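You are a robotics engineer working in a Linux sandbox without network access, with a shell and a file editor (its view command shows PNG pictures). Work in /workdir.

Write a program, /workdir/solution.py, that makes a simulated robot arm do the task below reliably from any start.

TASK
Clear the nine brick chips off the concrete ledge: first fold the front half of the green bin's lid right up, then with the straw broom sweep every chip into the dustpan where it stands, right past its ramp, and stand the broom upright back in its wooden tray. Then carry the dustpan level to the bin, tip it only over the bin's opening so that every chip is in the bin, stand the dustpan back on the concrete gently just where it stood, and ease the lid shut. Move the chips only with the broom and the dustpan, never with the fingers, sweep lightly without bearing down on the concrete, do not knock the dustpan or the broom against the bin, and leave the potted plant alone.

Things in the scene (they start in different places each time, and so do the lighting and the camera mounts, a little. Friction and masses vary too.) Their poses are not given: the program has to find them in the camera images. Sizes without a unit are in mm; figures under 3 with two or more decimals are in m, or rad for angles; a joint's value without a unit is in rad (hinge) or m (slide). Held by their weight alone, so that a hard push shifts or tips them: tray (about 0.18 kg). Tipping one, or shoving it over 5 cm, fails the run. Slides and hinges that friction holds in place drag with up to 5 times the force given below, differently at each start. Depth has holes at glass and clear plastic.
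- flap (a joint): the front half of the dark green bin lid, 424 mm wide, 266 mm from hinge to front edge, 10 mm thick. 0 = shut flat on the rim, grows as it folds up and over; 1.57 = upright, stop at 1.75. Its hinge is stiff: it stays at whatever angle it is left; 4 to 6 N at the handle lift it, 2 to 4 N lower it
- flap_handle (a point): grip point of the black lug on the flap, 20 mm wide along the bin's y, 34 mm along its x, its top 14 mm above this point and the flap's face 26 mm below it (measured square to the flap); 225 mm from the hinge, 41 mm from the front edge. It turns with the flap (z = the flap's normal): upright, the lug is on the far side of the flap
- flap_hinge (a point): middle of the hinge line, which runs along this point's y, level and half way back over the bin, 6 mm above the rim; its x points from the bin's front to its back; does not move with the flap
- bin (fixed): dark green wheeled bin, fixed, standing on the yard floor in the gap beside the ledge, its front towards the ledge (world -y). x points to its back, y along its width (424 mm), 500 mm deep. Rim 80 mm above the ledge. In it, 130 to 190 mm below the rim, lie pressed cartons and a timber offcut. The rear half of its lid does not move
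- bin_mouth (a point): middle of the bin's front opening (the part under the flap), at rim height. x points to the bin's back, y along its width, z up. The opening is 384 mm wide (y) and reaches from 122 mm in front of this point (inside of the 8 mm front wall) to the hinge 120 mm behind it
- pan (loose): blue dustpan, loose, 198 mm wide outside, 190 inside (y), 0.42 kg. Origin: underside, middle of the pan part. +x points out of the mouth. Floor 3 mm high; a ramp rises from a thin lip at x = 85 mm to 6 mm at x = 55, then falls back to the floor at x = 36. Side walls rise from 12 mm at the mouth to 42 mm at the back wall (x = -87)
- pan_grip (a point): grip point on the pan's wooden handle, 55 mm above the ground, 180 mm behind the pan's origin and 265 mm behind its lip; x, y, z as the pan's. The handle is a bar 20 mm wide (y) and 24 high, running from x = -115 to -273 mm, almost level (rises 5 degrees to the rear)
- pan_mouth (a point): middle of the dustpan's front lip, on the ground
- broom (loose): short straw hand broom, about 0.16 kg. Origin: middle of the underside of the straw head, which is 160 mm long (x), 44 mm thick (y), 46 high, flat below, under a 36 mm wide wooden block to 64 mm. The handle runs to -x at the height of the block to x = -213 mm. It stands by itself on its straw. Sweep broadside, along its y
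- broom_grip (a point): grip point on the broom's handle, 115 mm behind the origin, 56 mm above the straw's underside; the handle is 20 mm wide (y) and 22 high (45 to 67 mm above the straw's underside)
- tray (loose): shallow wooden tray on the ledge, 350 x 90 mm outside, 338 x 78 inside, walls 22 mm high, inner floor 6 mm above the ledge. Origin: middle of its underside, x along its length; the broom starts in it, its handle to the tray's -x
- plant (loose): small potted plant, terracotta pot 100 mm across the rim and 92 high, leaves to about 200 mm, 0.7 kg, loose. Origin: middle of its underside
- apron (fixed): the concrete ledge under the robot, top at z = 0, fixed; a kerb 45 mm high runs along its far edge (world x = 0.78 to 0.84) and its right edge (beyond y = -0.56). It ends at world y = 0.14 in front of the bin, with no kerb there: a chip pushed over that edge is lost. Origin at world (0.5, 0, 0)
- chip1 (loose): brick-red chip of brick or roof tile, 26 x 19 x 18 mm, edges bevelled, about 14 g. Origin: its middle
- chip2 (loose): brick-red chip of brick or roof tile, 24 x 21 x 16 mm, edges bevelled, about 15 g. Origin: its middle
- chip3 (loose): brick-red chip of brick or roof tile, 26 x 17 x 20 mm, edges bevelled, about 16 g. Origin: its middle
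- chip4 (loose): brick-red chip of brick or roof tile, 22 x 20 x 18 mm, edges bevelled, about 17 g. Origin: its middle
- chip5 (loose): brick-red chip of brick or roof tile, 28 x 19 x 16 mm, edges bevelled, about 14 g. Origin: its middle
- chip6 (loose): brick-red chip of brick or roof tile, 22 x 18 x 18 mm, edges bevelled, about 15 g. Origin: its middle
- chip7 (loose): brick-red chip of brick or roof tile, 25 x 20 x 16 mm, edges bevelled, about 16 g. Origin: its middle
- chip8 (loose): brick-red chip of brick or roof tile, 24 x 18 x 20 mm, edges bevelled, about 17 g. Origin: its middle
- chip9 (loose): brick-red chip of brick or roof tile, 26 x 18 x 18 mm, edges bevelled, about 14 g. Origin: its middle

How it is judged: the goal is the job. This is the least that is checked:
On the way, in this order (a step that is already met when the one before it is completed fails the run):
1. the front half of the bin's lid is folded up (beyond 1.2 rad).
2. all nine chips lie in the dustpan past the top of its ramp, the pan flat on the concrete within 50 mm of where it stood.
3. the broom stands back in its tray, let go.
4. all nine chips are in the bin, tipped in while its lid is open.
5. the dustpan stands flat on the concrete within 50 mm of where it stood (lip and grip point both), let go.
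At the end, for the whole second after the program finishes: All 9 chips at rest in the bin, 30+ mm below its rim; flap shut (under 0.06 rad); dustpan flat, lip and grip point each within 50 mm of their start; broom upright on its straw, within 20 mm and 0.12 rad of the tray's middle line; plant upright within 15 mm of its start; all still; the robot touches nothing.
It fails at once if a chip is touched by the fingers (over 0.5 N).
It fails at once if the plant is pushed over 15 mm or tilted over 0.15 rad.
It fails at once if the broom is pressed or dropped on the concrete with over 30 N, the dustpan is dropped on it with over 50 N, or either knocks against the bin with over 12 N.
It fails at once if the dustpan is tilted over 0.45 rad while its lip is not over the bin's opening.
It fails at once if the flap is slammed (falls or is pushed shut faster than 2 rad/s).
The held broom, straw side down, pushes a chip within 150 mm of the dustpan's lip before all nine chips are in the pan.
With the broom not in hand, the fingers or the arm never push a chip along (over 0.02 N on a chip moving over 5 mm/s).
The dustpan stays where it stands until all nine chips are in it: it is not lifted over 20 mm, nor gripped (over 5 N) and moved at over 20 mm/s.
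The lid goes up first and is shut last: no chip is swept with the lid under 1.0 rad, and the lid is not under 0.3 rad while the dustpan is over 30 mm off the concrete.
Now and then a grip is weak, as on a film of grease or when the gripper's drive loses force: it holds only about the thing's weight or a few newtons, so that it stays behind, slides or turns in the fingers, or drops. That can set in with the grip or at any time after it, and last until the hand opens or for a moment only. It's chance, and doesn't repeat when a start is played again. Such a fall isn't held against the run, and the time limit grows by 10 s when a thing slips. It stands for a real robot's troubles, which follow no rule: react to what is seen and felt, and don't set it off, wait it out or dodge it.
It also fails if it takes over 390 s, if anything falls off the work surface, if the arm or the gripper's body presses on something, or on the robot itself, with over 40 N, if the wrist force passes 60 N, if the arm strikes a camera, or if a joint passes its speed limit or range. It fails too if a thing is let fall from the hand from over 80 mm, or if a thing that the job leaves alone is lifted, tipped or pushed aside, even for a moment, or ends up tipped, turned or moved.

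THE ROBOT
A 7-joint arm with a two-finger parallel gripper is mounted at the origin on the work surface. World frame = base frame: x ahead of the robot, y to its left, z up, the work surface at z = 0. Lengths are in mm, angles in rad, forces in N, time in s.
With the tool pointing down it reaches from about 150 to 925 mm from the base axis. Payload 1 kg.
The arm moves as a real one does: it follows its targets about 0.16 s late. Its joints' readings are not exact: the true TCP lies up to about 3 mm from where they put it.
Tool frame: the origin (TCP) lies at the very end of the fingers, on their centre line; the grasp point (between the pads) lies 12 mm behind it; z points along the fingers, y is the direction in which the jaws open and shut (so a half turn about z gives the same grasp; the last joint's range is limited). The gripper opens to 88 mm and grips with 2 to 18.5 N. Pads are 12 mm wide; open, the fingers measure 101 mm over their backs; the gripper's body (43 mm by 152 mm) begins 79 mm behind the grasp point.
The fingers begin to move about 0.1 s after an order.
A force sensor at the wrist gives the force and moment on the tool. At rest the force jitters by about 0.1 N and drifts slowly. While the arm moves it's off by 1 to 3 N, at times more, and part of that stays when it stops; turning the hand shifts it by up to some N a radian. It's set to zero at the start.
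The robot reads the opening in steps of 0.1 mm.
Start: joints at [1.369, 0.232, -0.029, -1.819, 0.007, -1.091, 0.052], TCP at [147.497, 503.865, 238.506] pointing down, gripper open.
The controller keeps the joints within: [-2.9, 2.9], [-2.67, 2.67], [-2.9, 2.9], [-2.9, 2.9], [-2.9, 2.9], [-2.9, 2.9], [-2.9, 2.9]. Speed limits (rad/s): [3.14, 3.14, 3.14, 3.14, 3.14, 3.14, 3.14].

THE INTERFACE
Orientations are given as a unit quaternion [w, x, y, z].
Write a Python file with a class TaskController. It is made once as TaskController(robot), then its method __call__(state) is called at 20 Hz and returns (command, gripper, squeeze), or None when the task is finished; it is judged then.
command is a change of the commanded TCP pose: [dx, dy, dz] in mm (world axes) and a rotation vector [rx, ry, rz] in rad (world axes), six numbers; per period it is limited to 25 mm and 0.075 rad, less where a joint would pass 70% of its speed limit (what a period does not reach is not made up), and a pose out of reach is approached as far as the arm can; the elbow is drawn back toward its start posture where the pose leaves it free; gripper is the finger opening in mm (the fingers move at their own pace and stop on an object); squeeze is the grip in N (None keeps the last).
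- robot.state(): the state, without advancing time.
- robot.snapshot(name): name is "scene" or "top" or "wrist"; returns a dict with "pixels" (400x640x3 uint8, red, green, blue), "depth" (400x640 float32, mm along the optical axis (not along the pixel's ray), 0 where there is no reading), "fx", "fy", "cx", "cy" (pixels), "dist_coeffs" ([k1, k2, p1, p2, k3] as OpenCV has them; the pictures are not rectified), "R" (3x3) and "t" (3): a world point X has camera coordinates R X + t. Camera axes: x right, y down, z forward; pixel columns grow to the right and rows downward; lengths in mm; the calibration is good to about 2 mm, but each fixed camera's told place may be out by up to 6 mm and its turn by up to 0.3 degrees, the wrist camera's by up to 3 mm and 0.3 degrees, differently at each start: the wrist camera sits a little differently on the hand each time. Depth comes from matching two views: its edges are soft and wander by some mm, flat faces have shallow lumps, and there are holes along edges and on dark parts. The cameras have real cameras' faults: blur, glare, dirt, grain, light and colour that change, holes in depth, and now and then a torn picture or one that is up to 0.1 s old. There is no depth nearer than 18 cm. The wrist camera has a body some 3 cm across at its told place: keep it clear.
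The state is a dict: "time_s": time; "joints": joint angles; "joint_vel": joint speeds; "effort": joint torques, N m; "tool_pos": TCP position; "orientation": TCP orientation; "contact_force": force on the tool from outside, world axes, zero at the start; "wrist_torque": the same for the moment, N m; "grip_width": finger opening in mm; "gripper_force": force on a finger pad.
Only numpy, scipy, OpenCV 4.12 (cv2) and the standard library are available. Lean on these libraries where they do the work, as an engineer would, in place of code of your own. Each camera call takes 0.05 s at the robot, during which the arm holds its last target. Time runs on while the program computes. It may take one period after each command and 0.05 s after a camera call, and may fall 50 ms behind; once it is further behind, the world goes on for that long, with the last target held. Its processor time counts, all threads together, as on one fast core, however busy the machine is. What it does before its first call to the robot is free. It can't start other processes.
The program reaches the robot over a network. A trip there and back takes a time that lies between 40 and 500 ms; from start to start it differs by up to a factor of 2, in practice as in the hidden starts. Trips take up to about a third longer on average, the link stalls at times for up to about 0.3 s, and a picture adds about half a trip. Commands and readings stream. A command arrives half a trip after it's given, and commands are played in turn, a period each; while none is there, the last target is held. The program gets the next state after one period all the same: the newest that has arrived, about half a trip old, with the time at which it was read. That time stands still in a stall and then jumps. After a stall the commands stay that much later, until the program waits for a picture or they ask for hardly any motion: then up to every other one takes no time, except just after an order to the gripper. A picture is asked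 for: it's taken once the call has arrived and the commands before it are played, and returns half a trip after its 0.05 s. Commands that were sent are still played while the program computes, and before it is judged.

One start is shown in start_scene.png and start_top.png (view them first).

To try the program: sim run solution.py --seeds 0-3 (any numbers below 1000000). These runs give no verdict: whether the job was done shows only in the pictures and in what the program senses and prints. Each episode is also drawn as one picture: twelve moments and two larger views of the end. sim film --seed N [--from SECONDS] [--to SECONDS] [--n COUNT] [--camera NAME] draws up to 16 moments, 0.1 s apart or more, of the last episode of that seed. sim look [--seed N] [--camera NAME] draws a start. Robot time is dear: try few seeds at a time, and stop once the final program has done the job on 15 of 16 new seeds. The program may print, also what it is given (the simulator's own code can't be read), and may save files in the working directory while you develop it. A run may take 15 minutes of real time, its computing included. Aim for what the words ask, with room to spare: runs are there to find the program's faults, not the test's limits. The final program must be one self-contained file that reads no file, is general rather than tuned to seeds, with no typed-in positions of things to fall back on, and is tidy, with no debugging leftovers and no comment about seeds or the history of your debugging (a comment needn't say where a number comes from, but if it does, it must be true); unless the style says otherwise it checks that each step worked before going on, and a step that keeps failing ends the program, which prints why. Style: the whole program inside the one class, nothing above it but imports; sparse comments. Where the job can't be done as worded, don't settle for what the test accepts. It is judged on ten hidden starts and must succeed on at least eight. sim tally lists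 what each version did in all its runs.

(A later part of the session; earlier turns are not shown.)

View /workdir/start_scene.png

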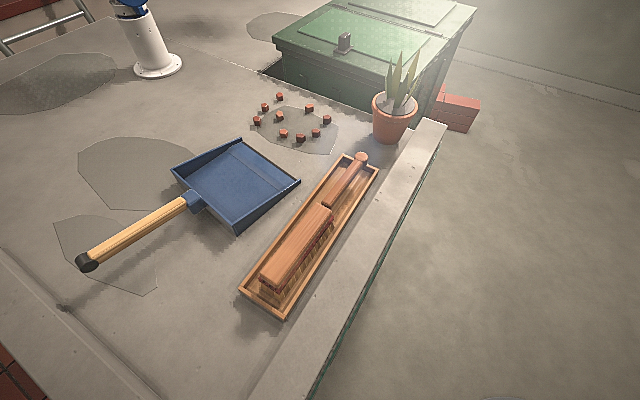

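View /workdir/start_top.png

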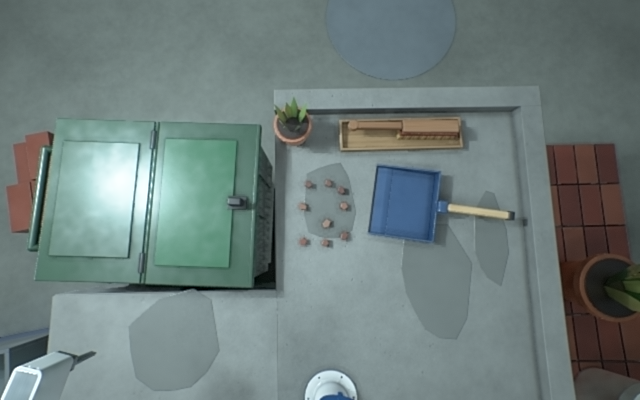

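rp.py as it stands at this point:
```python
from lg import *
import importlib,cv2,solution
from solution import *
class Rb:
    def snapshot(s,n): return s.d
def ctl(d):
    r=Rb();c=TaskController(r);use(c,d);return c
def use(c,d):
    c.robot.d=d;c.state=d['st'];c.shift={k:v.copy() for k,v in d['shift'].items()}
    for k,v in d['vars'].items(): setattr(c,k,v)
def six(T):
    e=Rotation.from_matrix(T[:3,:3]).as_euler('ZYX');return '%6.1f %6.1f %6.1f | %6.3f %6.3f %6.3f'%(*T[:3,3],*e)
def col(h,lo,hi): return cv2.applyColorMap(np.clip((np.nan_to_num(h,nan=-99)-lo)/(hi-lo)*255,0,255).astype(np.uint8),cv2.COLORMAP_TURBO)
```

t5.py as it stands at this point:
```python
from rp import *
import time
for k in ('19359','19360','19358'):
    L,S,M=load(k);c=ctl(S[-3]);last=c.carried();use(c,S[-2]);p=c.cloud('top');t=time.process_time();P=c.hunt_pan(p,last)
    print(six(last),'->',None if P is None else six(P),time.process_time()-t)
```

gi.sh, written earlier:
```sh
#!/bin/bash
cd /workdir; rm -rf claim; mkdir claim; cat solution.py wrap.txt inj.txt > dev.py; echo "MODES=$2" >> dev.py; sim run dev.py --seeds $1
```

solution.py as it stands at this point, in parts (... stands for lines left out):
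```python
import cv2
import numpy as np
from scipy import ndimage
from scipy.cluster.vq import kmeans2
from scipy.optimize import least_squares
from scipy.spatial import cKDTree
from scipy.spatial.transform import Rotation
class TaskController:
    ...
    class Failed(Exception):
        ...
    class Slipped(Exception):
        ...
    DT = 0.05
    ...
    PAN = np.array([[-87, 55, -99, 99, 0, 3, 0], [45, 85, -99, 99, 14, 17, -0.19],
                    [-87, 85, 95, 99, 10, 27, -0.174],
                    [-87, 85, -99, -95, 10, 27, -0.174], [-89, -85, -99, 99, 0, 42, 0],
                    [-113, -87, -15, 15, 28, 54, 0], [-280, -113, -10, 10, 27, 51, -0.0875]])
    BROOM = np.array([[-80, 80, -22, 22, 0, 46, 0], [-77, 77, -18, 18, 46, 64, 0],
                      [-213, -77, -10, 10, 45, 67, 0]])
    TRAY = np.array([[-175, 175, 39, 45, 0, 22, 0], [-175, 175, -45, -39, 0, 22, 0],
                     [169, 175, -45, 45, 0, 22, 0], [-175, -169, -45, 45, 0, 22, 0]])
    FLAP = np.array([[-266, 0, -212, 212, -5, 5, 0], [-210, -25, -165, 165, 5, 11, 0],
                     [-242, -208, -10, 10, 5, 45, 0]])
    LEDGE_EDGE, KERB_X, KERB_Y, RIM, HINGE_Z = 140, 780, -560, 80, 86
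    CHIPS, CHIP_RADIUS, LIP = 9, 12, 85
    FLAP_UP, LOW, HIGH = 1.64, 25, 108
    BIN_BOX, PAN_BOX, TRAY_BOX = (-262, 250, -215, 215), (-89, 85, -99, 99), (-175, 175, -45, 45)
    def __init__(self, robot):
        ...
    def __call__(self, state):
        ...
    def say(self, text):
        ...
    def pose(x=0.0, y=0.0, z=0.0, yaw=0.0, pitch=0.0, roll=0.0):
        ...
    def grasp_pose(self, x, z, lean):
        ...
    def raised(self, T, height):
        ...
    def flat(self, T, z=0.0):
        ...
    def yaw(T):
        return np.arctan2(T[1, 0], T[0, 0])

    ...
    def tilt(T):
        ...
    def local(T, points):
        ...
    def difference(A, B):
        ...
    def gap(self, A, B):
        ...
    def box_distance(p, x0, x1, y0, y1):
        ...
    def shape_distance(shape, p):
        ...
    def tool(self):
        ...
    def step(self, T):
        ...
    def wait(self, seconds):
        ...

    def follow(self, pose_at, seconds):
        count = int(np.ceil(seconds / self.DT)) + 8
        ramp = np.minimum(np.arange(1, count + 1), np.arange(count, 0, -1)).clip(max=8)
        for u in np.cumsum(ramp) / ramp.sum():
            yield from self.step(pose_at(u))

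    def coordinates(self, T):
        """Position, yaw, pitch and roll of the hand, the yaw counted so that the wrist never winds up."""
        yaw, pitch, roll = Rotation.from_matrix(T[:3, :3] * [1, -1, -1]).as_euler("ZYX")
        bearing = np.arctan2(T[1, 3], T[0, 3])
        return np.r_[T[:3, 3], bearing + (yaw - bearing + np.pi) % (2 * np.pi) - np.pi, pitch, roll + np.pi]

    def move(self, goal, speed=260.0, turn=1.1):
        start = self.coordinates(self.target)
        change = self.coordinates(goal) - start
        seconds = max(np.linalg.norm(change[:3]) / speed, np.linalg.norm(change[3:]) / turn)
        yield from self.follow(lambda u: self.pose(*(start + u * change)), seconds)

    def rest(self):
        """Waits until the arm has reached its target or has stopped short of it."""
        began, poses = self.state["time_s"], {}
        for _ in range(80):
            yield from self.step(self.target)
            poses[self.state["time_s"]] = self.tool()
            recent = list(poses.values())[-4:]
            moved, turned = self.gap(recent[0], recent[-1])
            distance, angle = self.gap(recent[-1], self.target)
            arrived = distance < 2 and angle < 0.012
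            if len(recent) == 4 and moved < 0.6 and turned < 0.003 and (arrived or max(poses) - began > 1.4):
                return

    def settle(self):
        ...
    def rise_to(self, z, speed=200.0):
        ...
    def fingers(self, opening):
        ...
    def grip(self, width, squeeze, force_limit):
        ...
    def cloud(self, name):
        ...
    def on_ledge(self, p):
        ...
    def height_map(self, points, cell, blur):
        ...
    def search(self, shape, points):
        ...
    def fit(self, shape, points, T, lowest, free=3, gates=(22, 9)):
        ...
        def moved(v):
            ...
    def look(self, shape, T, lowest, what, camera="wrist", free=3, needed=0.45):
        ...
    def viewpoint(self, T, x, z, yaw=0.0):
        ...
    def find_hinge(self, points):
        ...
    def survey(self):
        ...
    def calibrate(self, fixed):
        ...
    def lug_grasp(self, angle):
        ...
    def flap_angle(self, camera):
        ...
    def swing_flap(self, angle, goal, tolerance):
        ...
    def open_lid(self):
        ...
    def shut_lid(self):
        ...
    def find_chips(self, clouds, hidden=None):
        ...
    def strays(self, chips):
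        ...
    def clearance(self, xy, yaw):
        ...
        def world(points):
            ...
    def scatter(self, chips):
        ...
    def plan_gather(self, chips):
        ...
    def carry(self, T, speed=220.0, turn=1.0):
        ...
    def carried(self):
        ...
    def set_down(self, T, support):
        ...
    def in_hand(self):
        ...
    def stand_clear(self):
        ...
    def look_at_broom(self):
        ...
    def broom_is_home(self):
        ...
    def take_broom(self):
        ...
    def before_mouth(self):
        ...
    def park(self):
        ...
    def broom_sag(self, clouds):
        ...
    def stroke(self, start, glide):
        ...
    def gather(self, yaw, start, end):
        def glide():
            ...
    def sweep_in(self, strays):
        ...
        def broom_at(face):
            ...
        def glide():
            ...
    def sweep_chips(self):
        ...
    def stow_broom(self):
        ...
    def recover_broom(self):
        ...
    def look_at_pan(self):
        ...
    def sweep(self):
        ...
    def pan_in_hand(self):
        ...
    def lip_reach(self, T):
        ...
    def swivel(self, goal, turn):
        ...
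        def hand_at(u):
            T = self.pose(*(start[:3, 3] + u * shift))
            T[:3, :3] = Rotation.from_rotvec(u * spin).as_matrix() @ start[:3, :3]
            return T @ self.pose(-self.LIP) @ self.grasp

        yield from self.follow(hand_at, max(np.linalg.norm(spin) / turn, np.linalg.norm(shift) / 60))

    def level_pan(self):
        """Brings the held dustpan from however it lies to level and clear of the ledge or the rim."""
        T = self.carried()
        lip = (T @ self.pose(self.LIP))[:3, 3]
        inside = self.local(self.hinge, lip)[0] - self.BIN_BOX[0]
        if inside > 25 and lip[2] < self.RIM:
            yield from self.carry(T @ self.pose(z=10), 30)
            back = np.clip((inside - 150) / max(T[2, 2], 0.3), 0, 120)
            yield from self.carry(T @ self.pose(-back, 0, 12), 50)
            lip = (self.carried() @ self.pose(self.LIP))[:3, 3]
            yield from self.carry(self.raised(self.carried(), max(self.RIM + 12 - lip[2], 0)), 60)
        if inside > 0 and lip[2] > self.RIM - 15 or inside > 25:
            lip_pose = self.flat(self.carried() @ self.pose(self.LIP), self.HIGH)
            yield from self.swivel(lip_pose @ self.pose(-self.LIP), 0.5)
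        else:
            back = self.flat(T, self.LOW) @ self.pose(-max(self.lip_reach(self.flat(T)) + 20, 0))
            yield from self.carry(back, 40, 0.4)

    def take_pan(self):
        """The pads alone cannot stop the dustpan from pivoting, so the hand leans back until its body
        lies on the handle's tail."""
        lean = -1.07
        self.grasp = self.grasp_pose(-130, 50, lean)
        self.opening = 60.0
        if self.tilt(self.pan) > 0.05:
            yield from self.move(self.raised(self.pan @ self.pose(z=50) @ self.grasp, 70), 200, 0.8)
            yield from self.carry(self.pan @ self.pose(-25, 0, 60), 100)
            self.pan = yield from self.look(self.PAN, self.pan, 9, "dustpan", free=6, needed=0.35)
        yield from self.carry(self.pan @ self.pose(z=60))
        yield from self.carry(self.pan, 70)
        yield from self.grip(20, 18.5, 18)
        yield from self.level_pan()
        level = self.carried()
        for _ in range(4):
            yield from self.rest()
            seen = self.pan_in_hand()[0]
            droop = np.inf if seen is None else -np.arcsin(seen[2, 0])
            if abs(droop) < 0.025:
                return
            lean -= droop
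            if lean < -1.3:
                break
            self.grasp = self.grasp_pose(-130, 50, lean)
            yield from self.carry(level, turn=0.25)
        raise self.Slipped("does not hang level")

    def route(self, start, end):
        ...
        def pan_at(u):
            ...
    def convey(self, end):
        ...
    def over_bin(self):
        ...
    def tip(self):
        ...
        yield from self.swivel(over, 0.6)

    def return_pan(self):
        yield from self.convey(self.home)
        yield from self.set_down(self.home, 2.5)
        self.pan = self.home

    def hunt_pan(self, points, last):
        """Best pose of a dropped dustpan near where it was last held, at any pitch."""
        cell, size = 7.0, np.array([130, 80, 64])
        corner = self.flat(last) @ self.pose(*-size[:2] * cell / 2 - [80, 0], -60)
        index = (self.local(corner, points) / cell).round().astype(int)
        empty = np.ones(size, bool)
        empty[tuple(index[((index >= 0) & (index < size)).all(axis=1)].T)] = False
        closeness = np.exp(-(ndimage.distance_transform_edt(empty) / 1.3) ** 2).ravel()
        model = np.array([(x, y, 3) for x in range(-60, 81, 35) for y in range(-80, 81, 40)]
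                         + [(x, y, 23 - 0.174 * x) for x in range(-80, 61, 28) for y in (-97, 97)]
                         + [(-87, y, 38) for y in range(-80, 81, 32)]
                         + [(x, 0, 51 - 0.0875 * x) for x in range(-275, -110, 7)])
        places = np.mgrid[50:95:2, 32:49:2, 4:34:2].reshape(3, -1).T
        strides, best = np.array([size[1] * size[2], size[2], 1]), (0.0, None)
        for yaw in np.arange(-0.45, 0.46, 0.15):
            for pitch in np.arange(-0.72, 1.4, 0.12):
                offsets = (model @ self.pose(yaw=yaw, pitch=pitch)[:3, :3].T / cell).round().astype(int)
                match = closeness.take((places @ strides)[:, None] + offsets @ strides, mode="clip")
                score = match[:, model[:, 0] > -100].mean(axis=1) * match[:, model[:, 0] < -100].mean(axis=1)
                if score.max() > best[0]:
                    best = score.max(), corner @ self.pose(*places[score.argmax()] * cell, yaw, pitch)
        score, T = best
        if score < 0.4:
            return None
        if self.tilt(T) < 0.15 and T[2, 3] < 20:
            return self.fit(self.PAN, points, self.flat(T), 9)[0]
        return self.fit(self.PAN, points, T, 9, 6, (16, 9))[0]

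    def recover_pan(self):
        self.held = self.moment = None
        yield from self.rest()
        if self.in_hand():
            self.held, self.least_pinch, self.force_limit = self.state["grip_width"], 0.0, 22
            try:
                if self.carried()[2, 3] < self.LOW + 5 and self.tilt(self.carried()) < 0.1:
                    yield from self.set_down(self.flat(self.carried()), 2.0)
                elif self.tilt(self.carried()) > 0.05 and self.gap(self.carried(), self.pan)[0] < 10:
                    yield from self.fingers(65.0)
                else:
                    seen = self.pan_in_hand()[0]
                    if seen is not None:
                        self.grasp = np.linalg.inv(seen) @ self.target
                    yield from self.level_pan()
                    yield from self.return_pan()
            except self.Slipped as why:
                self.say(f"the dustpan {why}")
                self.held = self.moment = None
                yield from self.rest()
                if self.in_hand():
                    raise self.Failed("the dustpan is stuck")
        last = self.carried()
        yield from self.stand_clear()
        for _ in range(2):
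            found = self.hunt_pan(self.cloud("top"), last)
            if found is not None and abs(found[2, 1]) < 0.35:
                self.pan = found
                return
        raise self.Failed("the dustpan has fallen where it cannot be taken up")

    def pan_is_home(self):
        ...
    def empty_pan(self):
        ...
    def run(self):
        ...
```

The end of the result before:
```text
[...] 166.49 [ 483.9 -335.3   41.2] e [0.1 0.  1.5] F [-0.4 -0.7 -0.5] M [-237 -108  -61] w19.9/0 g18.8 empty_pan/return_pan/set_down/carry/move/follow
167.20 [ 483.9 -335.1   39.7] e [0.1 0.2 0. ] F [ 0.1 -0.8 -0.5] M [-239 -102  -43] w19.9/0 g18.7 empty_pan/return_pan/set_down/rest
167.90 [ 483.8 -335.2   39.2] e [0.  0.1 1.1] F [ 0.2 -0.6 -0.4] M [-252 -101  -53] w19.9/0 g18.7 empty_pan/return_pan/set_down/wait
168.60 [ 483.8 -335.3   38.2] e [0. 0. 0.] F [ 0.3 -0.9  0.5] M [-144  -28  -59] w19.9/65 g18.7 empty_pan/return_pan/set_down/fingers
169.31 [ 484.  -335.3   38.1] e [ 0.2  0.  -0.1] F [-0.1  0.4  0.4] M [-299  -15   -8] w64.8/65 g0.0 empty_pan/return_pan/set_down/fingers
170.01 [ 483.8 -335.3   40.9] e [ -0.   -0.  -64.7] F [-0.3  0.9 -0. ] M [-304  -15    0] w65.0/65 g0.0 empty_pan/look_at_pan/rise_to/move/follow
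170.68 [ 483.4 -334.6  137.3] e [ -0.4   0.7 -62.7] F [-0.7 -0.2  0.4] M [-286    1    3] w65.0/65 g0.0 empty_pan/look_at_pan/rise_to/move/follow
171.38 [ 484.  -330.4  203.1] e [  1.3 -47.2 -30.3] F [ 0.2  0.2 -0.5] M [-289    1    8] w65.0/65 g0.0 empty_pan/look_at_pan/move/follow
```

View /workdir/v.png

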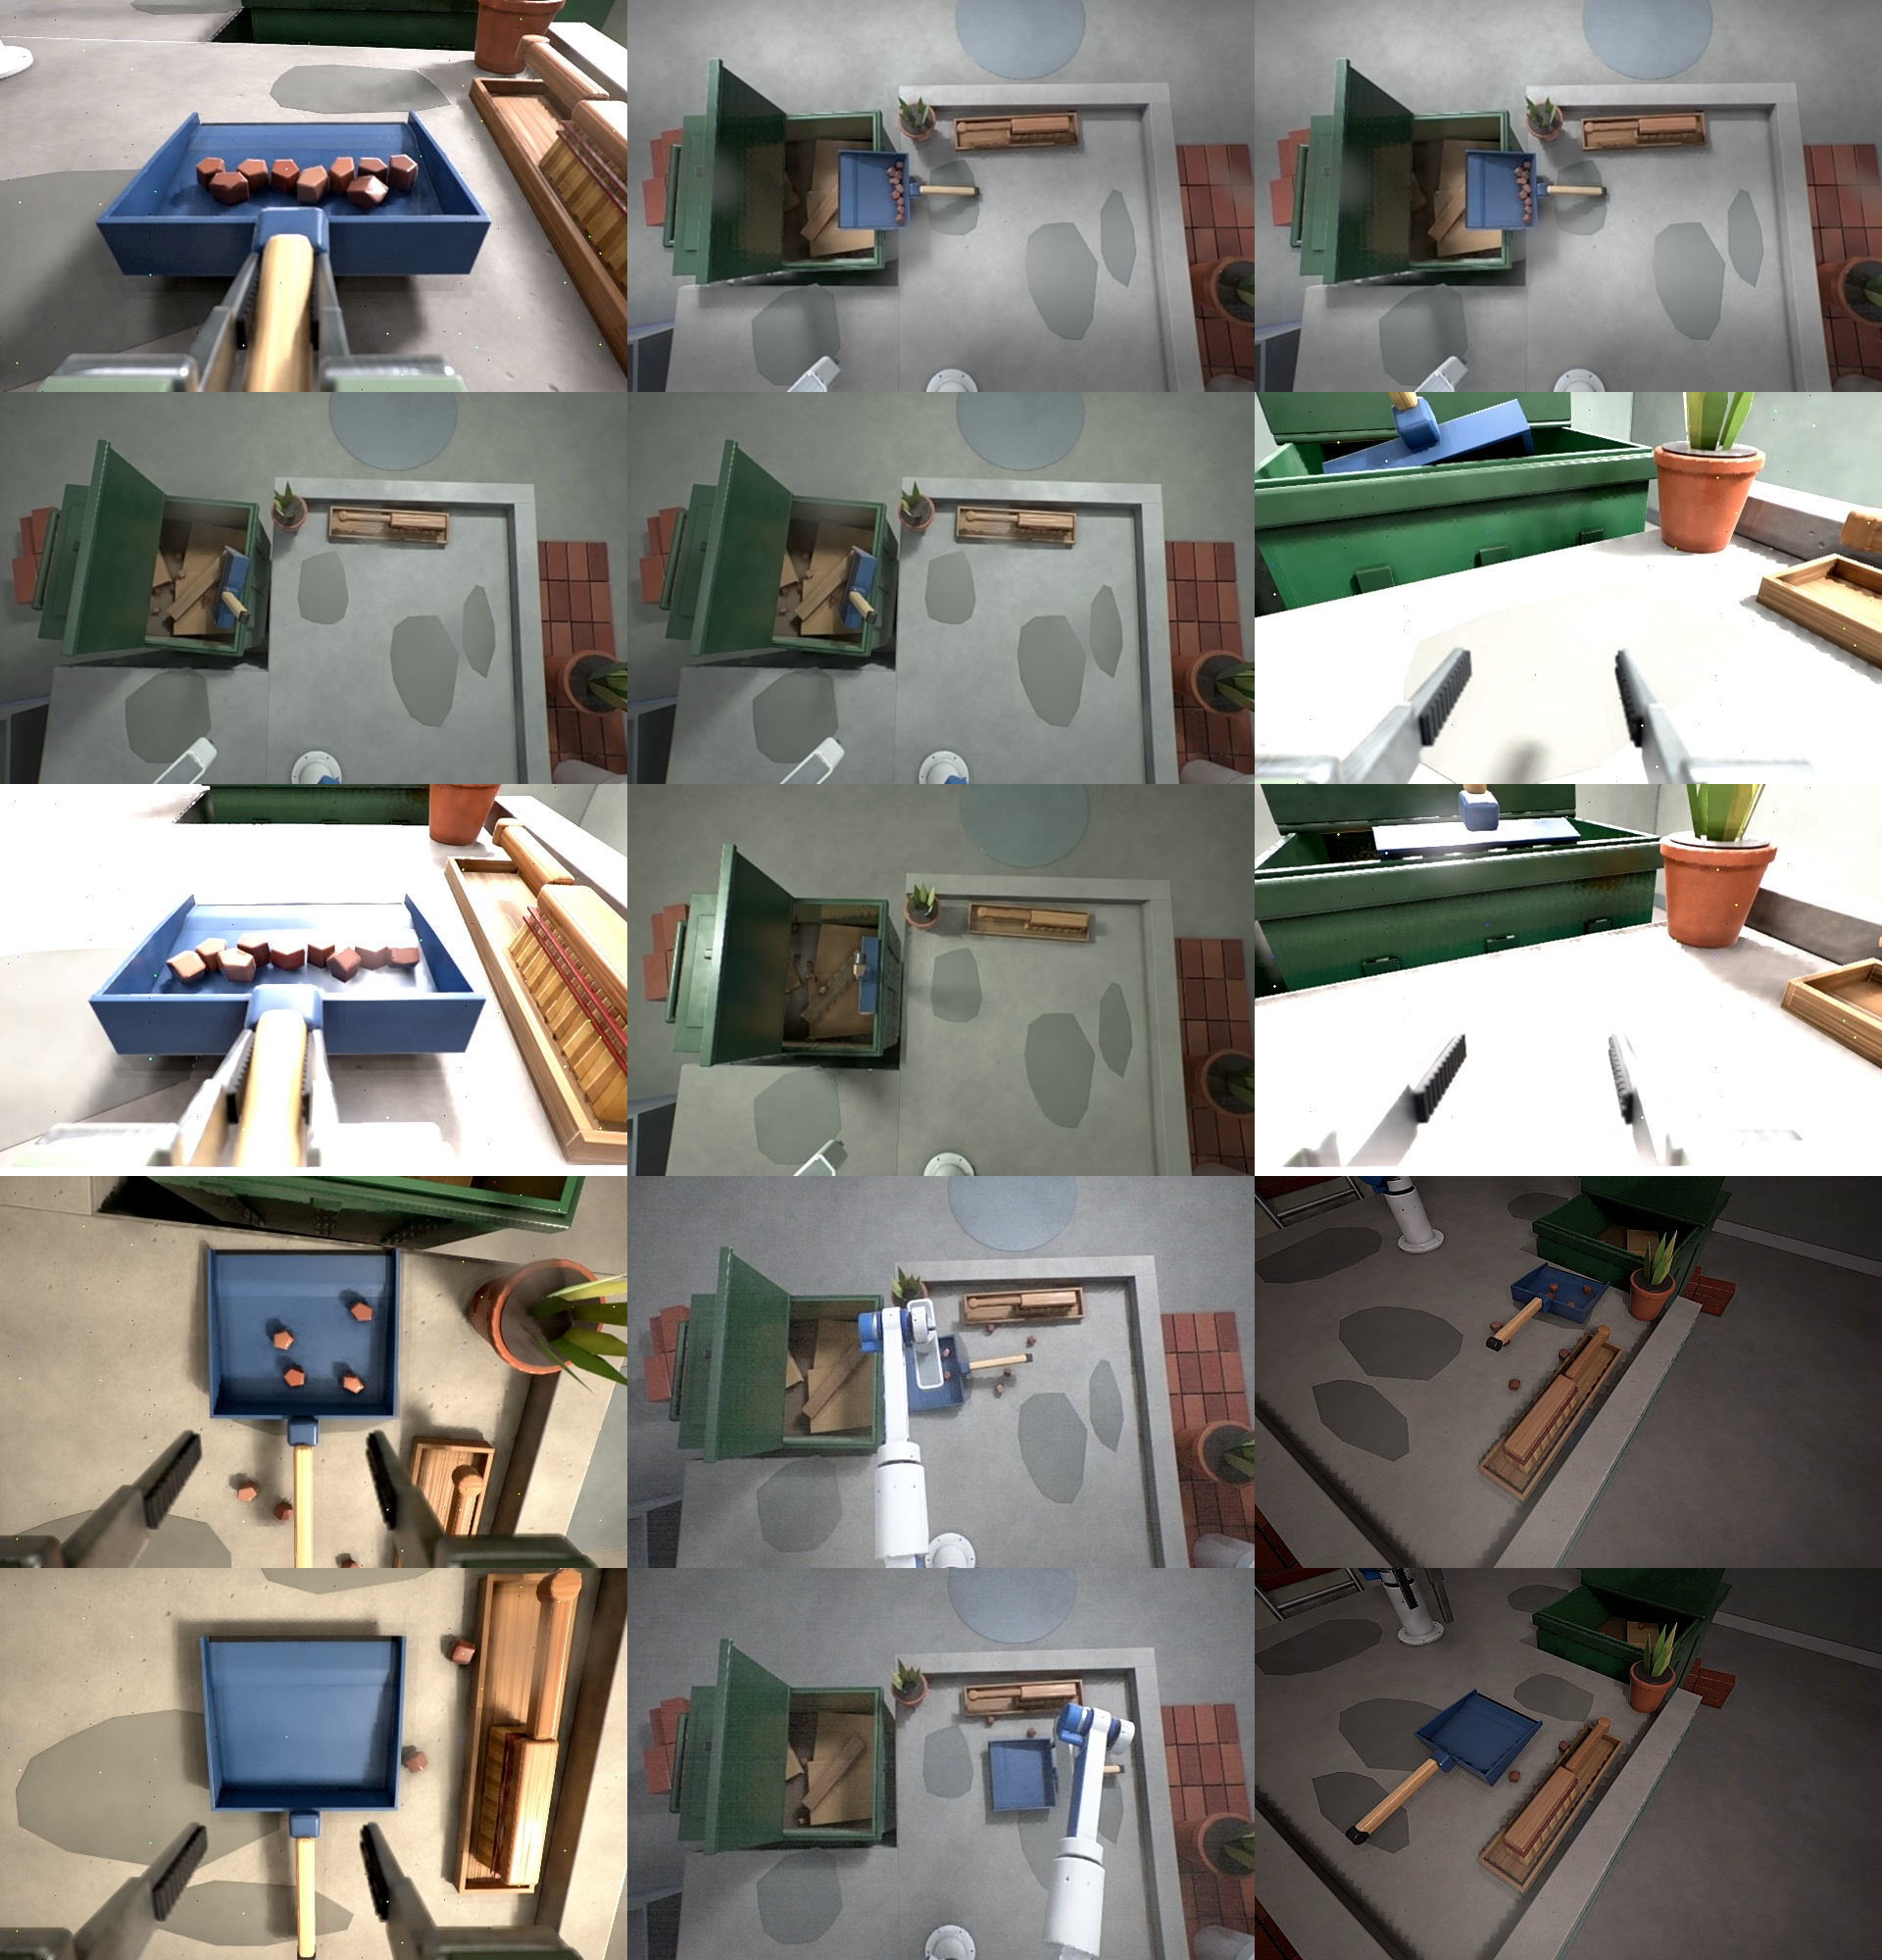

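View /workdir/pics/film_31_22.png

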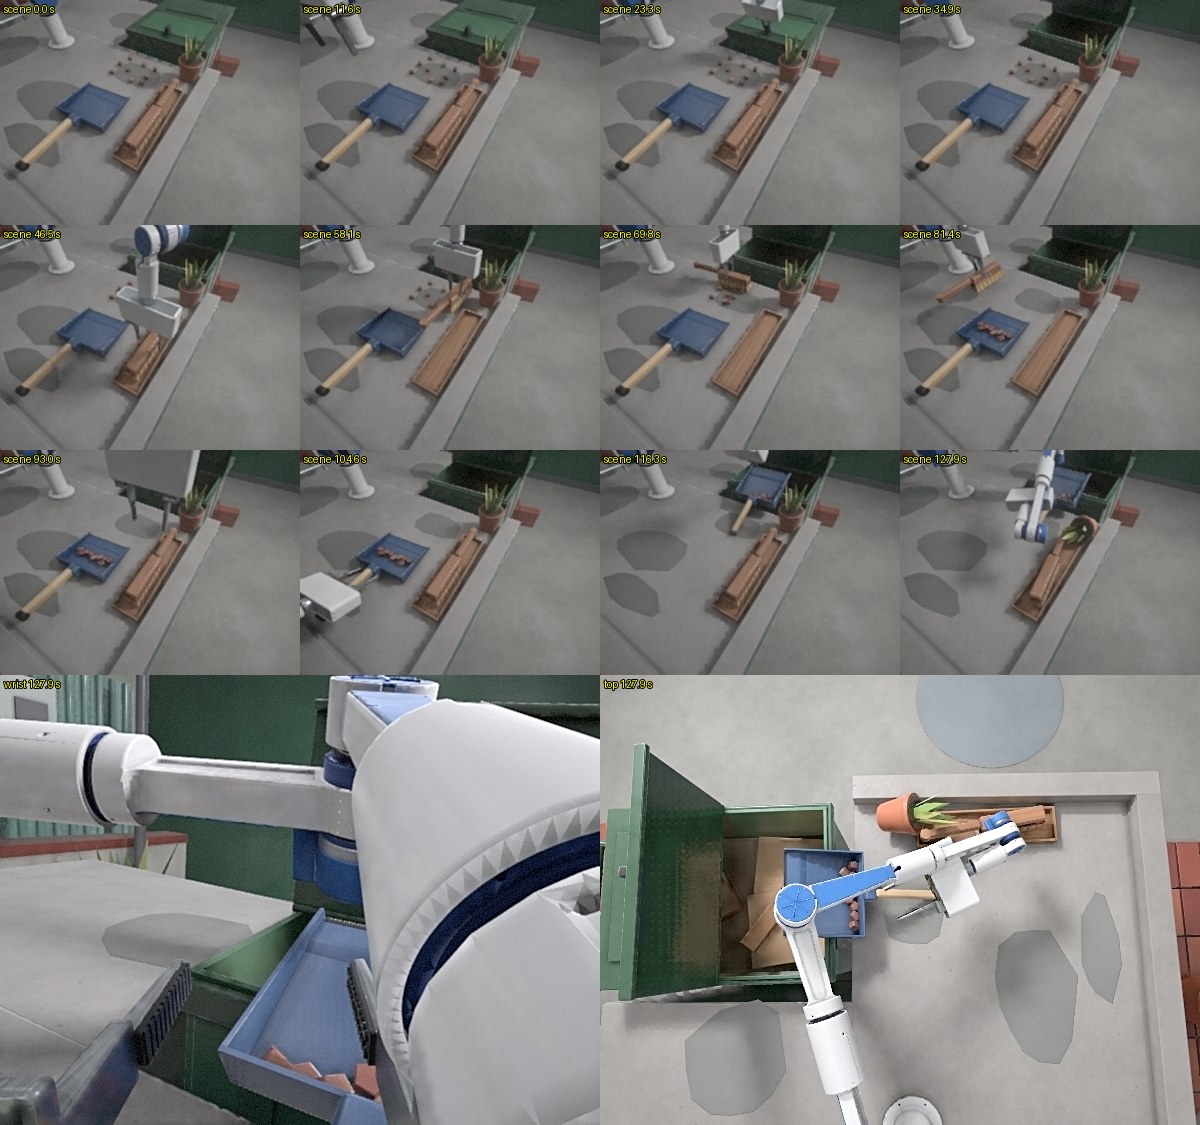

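```bash
cd /workdir; python3 - <<'E'
s=open('solution.py').read()
def rep(a,b):
    global s
    assert a in s,a
    s=s.replace(a,b)
def between(a,b,new):
    global s
    i=s.index(a);j=s.index(b,i) if b else len(s);s=s[:i]+new+s[j:]
between("    def coordinates(","    def rest(",'''    def coordinates(self, T):
        """Position, twist about the vertical and swing of the hand, counted so that the wrist never winds up."""
        R = Rotation.from_matrix(T[:3, :3] * [1, -1, -1])
        bearing = np.arctan2(T[1, 3], T[0, 3])
        twist = bearing + (2 * np.arctan2(*R.as_quat()[2:]) - bearing + np.pi) % (2 * np.pi) - np.pi
        return np.r_[T[:3, 3], twist, (Rotation.from_rotvec([0, 0, -twist]) * R).as_rotvec()]

    def move(self, goal, speed=260.0, turn=1.1):
        start = self.coordinates(self.target)
        change = self.coordinates(goal) - start

        def hand_at(u):
            c = start + u * change
            T = self.pose(*c[:4])
            T[:3, :3] = T[:3, :3] @ Rotation.from_rotvec(c[4:]).as_matrix() * [1, -1, -1]
            return T

        yield from self.follow(hand_at, max(np.linalg.norm(change[:3]) / speed, np.linalg.norm(change[3:]) / turn))

''')
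rep("return np.arctan2(T[1, 0], T[0, 0])","return np.arctan2(-T[0, 1], T[1, 1])")
between("    def level_pan(","        level = self.carried()",'''    def level_pan(self):
        """Brings the held dustpan from however it lies to level and clear of the ledge or the rim."""
        T = self.carried()
        x, y, z = self.local(self.flat(self.hinge), (T @ self.pose(self.LIP))[:3, 3])
        if x > self.BIN_BOX[0] + 20 and T[2, 0] < -0.2:
            T = T @ self.pose(-np.clip((x + 110) / max(T[2, 2], 0.3), 0, 120), 0, 10)
            yield from self.carry(T, 40)
            yield from self.carry(self.raised(T, max(self.RIM + 10 - (T @ self.pose(self.LIP))[2, 3], 0)), 60)
            yield from self.swivel(self.flat(self.hinge, self.HIGH) @ self.pose(-130 - self.LIP, np.clip(y, -50, 50)), 0.5)
        elif x > self.BIN_BOX[0] - 20 and z > self.RIM - 10:
            yield from self.carry(self.flat(T, self.HIGH), 60, 0.3)
        else:
            yield from self.carry(self.flat(T, self.LOW) @ self.pose(-max(self.lip_reach(self.flat(T)) + 20, 0)), 40, 0.4)

    def take_pan(self):
        """The pads alone cannot stop the dustpan from pivoting, so the hand leans back until its body
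        lies on the handle's tail."""
        pitch = np.arctan2(-self.pan[2, 0], self.pan[2, 2])
        lean = max(-1.07, -1.5 - pitch)
        self.grasp = self.grasp_pose(-130, 50, lean)
        self.opening = 60.0
        approach = self.pose(-60, 0, 22) if pitch > 0.6 else self.pose(z=60)
        if self.tilt(self.pan) > 0.05:
            if self.local(self.hinge, (self.pan @ approach @ self.grasp @ self.pose(66, 0, -147))[:3, 3])[0] > -35:
                raise self.Failed("the dustpan lies too close to the flap to be taken up")
            above = self.raised(self.pan @ approach @ self.grasp, 110)
            yield from self.move(self.pose(*above[:2, 3], max(above[2, 3], 280), self.yaw(self.pan), roll=np.pi))
            yield from self.move(above, 150, 0.7)
            yield from self.carry(self.pan @ approach, 100)
            self.pan = yield from self.look(self.PAN, self.pan, 9, "dustpan", free=6, needed=0.15)
        yield from self.carry(self.pan @ approach)
        yield from self.carry(self.pan, 70)
        yield from self.grip(20, 18.5, 18)
        yield from self.level_pan()
''')
between("    def hunt_pan(","    def recover_pan",'''    def hunt_pan(self, points, last):
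        """Best pose of a dropped dustpan near where it was last held, at any pitch."""
        cell, size = 7.0, np.array([130, 80, 64])
        corner = self.flat(last) @ self.pose(*-size[:2] * cell / 2 - [80, 0], -63)
        bin_wall = (abs(self.box_distance(self.local(self.hinge, points), -250, 0, -204, 204)) < 18) \\
            & (points[:, 2] < self.RIM + 6)
        points = points[~bin_wall & (self.local(self.hinge, points)[:, 0] < -15)]
        index = (self.local(corner, points[points[:, 2] > 9]) / cell).round().astype(int)
        empty = np.ones(size, bool)
        empty[tuple(index[((index >= 0) & (index < size)).all(axis=1)].T)] = False
        closeness = np.exp(-(ndimage.distance_transform_edt(empty) / 1.3) ** 2).astype(np.float32).ravel()
        body = np.array([(x, y, 3) for x in (-60, 0, 60) for y in (-70, 0, 70)]
                        + [(x, y, 23 - 0.174 * x) for x in range(-80, 41, 30) for y in (-97, 97)]
                        + [(-87, y, z) for y in range(-90, 91, 30) for z in (12, 36)])
        handle = np.array([(x, 0, 45 - 0.0875 * x) for x in range(-270, -110, 16)])
        places = np.mgrid[50:95:2, 32:49:2, 5:34:2].reshape(3, -1).T
        strides, best = np.array([size[1] * size[2], size[2], 1]), (0.0, None)
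        for yaw in np.arange(-0.45, 0.46, 0.15):
            for pitch in np.arange(-0.72, 1.7, 0.12):
                for swing in np.arange(-0.45, 0.46, 0.15) if pitch > 0.7 else (0,):
                    R = self.pose(yaw=yaw, pitch=pitch) @ self.pose(yaw=swing)
                    score = np.prod([closeness.take((places @ strides)[:, None] + (part @ R[:3, :3].T / cell).round()
                                                    .astype(int) @ strides, mode="clip").mean(axis=1)
                                     for part in (body, handle)], axis=0)
                    if score.max() > best[0]:
                        best = score.max(), corner @ self.pose(*places[score.argmax()] * cell) @ R
        score, T = best
        print(score)
        if score < 0.2:
            return None
        if self.tilt(T) < 0.15 and T[2, 3] < 20:
            return self.fit(self.PAN, points, self.flat(T), 9)[0]
        return self.fit(self.PAN, points, T, 9, 6, (16, 9))[0]

''')
rep('''self.hunt_pan(self.cloud("top"), last)
            if found is not None and abs(found[2, 1]) < 0.35:''','''self.hunt_pan(np.vstack([self.cloud("top"), self.cloud("scene")]), last)
            if found is not None:''')
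open('solution.py','w').write(s)
E
cat > t5.py <<'E'
from rp import *
import time
ims=[]
for k in ('19359','19360','19358','30663','30667','30666','30668'):
    L,S,M=load(k);t=[m[0] for m in M if 'weak' in m[1]][0];i=[j for j,d in enumerate(S) if d['name']=='top' and d['st']['time_s']>t][0]
    c=ctl(S[i]);last=[l for l in L if l[0]['time_s']>=t][0][1]@np.linalg.inv(c.grasp);p=c.cloud('top')
    if k[0]=='1': use(c,S[i+1]);p=np.vstack([p,c.cloud('scene')])
    t=time.process_time();P=c.hunt_pan(p,last)
    print(six(last),'->',None if P is None else six(P),time.process_time()-t)
    d=S[i];im=cv2.convertScaleAbs(d['pixels'][...,::-1],alpha=1.4)
    im=cv2.resize(im,None,fx=2,fy=2)
    if P is not None:
        q=np.array([[85,-99,0],[85,99,0],[-87,99,0],[-87,99,42],[-87,0,42],[-280,0,65],[-87,0,42],[-87,-99,42],[-87,-99,0],[85,-99,0]])@P[:3,:3].T+P[:3,3]-c.shift['top']
        X=q@d['R'].T+d['t'];u=(X[:,:2]/X[:,2:]*d['fx']+[320,200])*2;cv2.polylines(im,[u.astype(np.int32)],False,(0,255,255))
    ims.append(im[220:600,300:780])
ims.append(ims[0]*0)
cv2.imwrite('v.png',np.vstack([np.hstack(ims[:4]),np.hstack(ims[4:])]))
E
python3 t5.py
```

View /workdir/v.png

```text
0.6677903
 503.7   43.1   96.1 |  1.600  0.000  0.000 ->  499.3  -14.1    0.0 |  1.622  0.000  0.000 0.6760839999999999
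0.9729319
 543.0  249.6  128.3 |  1.526  0.330  0.000 ->  542.7  221.3   86.1 |  1.524 -0.505  0.001 0.7567042369999997
0.1099734
 536.0  293.9  159.5 |  1.624  1.097  0.000 -> None 0.599370773
0.55946654
 533.1  226.5  125.4 |  1.601  0.281 -0.000 ->  537.1  201.4   89.0 |  1.613 -0.458 -0.013 0.7243691649999997
0.44893473
 546.7  272.2  156.0 |  1.503  0.941  0.000 ->  529.9  260.2   16.7 |  0.954  0.871 -0.447 0.6377351579999999
0.3540347
 530.9  275.9  159.6 |  1.575  1.100  0.000 ->  539.6  223.6    4.7 |  1.575  1.240  0.042 0.611890056
0.36680782
 512.8  107.9  108.0 |  1.560  0.000  0.000 ->  514.4   45.7    0.0 |  1.688  0.000  0.000 0.5945739549999995
```

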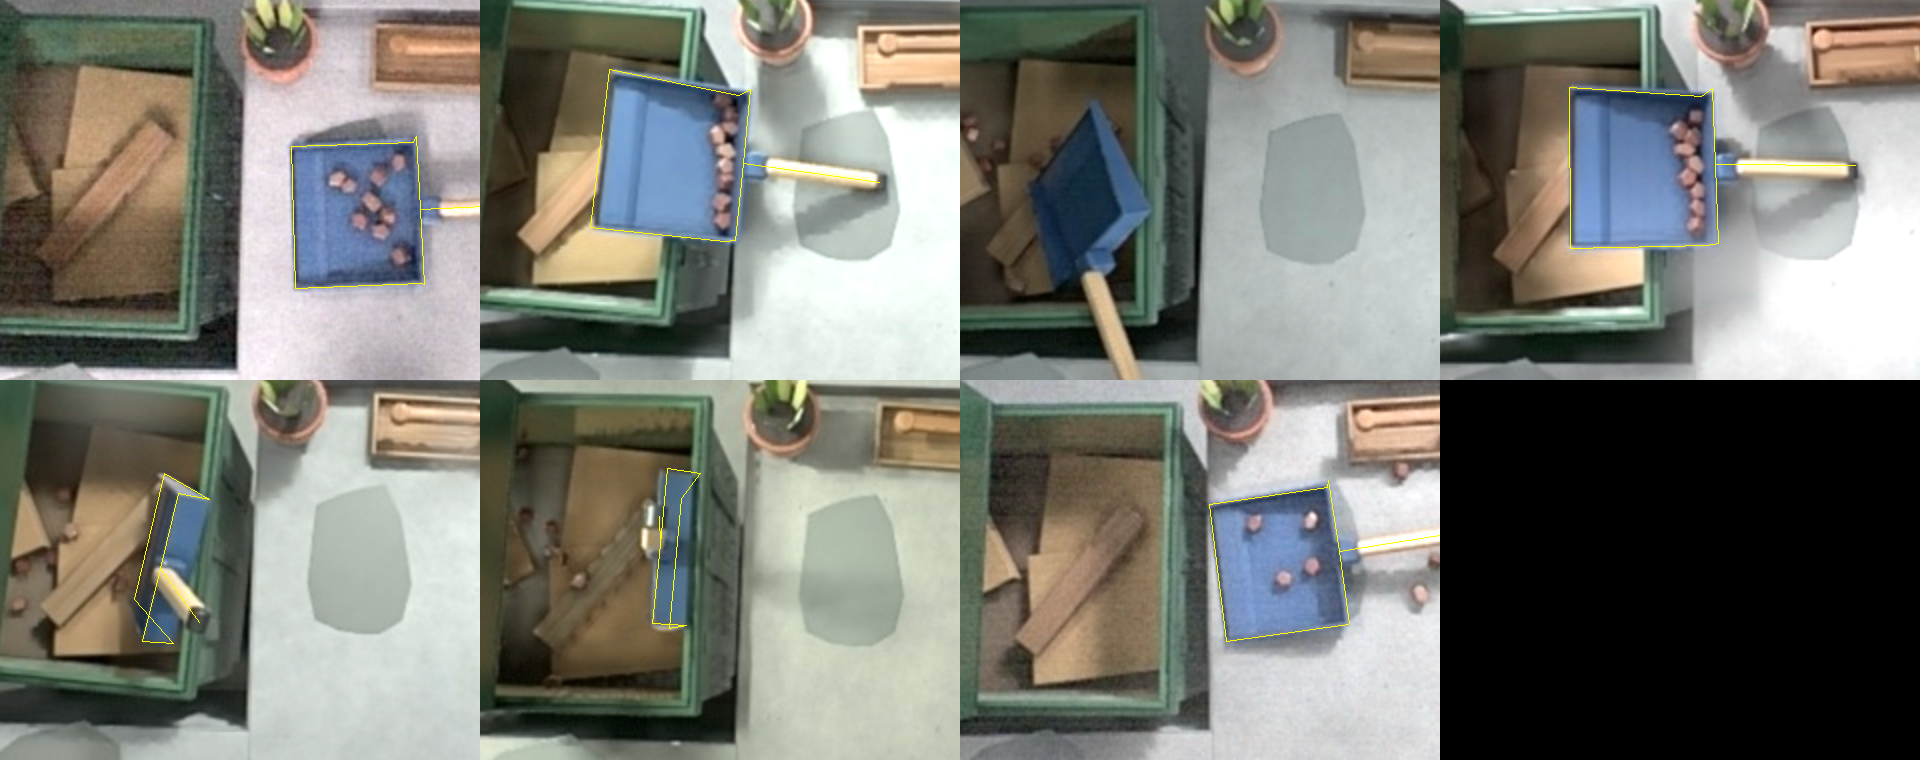

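```bash
cd /workdir; sed -i '/^        print(score)$/d' solution.py; cat > inj.txt <<'E'

_W = TaskController
class TaskController(_W):
    def _inject(s, out, where):
        if not hasattr(s, '_mode'):
            k = len(os.listdir('/workdir/claim'))
            while True:
                try: os.close(os.open('/workdir/claim/%d' % k, os.O_CREAT | os.O_EXCL)); break
                except OSError: k += 1
            s._mode = list(MODES[k % len(MODES)]); s._on = False; s._drop = 0; print('MODE', s._mode)
        if out is None: return out
        if s._mode and s.held is not None and not s._on:
            C = s.carried() if s.grasp is not None else np.eye(4); x, y, z = C[:3, 3]
            lip = s.local(s.hinge, (C @ s.pose(85))[:3, 3])[0]; tilt = s.tilt(C); w = where; tz = s.target[2, 3]
            if eval(s._mode[0][0]):
                kind = s._mode.pop(0)[1]; print('inject', kind, 'at', s.state['time_s'])
                if kind == 'weak': s._on = True
                else: s._drop = 6
        if s._on and out[1] > 0: s._on = False
        if s._drop:
            s._drop -= 1
            return out[0], 42.0 if s._drop > 2 else 0.0, out[2]
        return (out[0], out[1], 2.0) if s._on else out
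E
./gi.sh 26-29 "[[(\"'open_lid' in w and tz>220\",'drop'),(\"'tip/swivel' in w and tilt>0.15\",'weak')],[(\"'take_broom' in w and x<600\",'drop'),(\"'tip' in w and tilt>0.7\",'weak')],[(\"'sweep_in' in w and 'glide' in w and y<-130\",'drop'),(\"'tip' in w and tilt>1.05\",'weak')],[(\"'gather' in w and z>40 and x>470\",'drop'),(\"'return_pan' in w and lip<-250\",'weak'),(\"'shut_lid' in w and tz<240\",'weak')]]"
```

```text
seed 26: ran (206.89 s, 1.62 s of it while the program computed)
  peaks (forces smoothed over 0.04 s; joint_speed as a share of its limit): {'wrist_N': 9.86, 'joint_speed': 0.38}
  printed:
    MODE [("'take_broom' in w and x<600", 'drop'), ("'tip' in w and tilt>0.7", 'weak')]
    /workdir/runs/r1799223132_10786.pkl
    [ 34.8 s] flap at 1.64 rad
    inject drop at 50.5917
    [ 51.2 s] the broom slipped in the fingers
    [ 72.5 s] about 9 chips seen, 9 not in the dustpan
    [ 80.9 s] about 9 chips seen, 9 not in the dustpan
    [ 97.1 s] about 8 chips seen, 0 not in the dustpan
    [118.4 s] about 10 chips seen close up, 0 not in the dustpan
    inject weak at 135.0167
    [135.3 s] the dustpan is held too weakly
    [183.4 s] about 0 chips seen close up, 0 not in the dustpan
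    [205.0 s] flap at -0.01 rad
    [205.0 s] done
seed 27: ran (258.05 s, 2.37 s of it while the program computed)
  peaks (forces smoothed over 0.04 s; joint_speed as a share of its limit): {'wrist_N': 17.51, 'joint_speed': 0.43}
  printed:
    MODE [("'sweep_in' in w and 'glide' in w and y<-130", 'drop'), ("'tip' in w and tilt>1.05", 'weak')]
    /workdir/runs/r1799223132_10788.pkl
    [ 35.3 s] flap at 1.63 rad
    [ 55.2 s] about 9 chips seen, 9 not in the dustpan
    [ 63.5 s] about 9 chips seen, 9 not in the dustpan
    [ 72.6 s] about 9 chips seen, 9 not in the dustpan
    inject drop at 82.6333
    [ 83.2 s] the broom is held too weakly
    [110.9 s] the broom is held too weakly
    [131.6 s] about 9 chips seen, 9 not in the dustpan
    [147.7 s] about 8 chips seen, 0 not in the dustpan
    [169.4 s] about 9 chips seen close up, 0 not in the dustpan
    inject weak at 186.675
    [187.1 s] the dustpan is held too weakly
    [233.9 s] about 0 chips seen close up, 0 not in the dustpan
    [256.1 s] flap at 0.01 rad
    [256.1 s] done
seed 28: ran (223.7 s, 2.16 s of it while the program computed)
  peaks (forces smoothed over 0.04 s; joint_speed as a share of its limit): {'wrist_N': 11.02, 'joint_speed': 0.49}
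  printed:
    MODE [("'gather' in w and z>40 and x>470", 'drop'), ("'return_pan' in w and lip<-250", 'weak'), ("'shut_lid' in w and tz<240", 'weak')]
    /workdir/runs/r1799223132_10787.pkl
    [ 34.2 s] flap at 1.63 rad
    [ 53.4 s] about 9 chips seen, 9 not in the dustpan
    [ 63.3 s] about 9 chips seen, 9 not in the dustpan
    inject drop at 66.0583
    [ 66.5 s] the broom is held too weakly
    [ 86.6 s] about 8 chips seen, 8 not in the dustpan
    [ 95.4 s] about 8 chips seen, 8 not in the dustpan
    [112.0 s] about 8 chips seen, 0 not in the dustpan
    [133.2 s] about 9 chips seen close up, 0 not in the dustpan
    inject weak at 156.6917
    [157.1 s] the dustpan is held too weakly
    [168.8 s] about 0 chips seen close up, 0 not in the dustpan
    [194.8 s] about 0 chips seen close up, 0 not in the dustpan
    inject weak at 208.325
    [208.8 s] the lug is held too weakly
    [211.7 s] flap at 0.60 rad
    [221.8 s] flap at 0.00 rad
    [221.8 s] done
seed 29: ran (195.69 s, 1.74 s of it while the program computed)
  peaks (forces smoothed over 0.04 s; joint_speed as a share of its limit): {'wrist_N': 11.79, 'joint_speed': 0.51}
  printed:
    MODE [("'open_lid' in w and tz>220", 'drop'), ("'tip/swivel' in w and tilt>0.15", 'weak')]
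    /workdir/runs/r1799223132_10790.pkl
    inject drop at 25.6167
    [ 26.1 s] the lug is held too weakly
    [ 28.9 s] flap at 0.52 rad
    [ 43.2 s] flap at 1.64 rad
    [ 63.0 s] about 9 chips seen, 9 not in the dustpan
    [ 71.4 s] about 8 chips seen, 8 not in the dustpan
    [ 87.2 s] about 8 chips seen, 0 not in the dustpan
    [107.7 s] about 9 chips seen close up, 0 not in the dustpan
    inject weak at 123.6
    [124.0 s] the dustpan is held too weakly
    [171.4 s] about 0 chips seen close up, 0 not in the dustpan
    [193.7 s] flap at -0.01 rad
    [193.7 s] done
seed 26 drawn, picture: /workdir/pics/film_35_26.png
seed 27 drawn, picture: /workdir/pics/film_35_27.png
seed 28 drawn, picture: /workdir/pics/film_35_28.png
seed 29 drawn, picture: /workdir/pics/film_35_29.png
4 run
```

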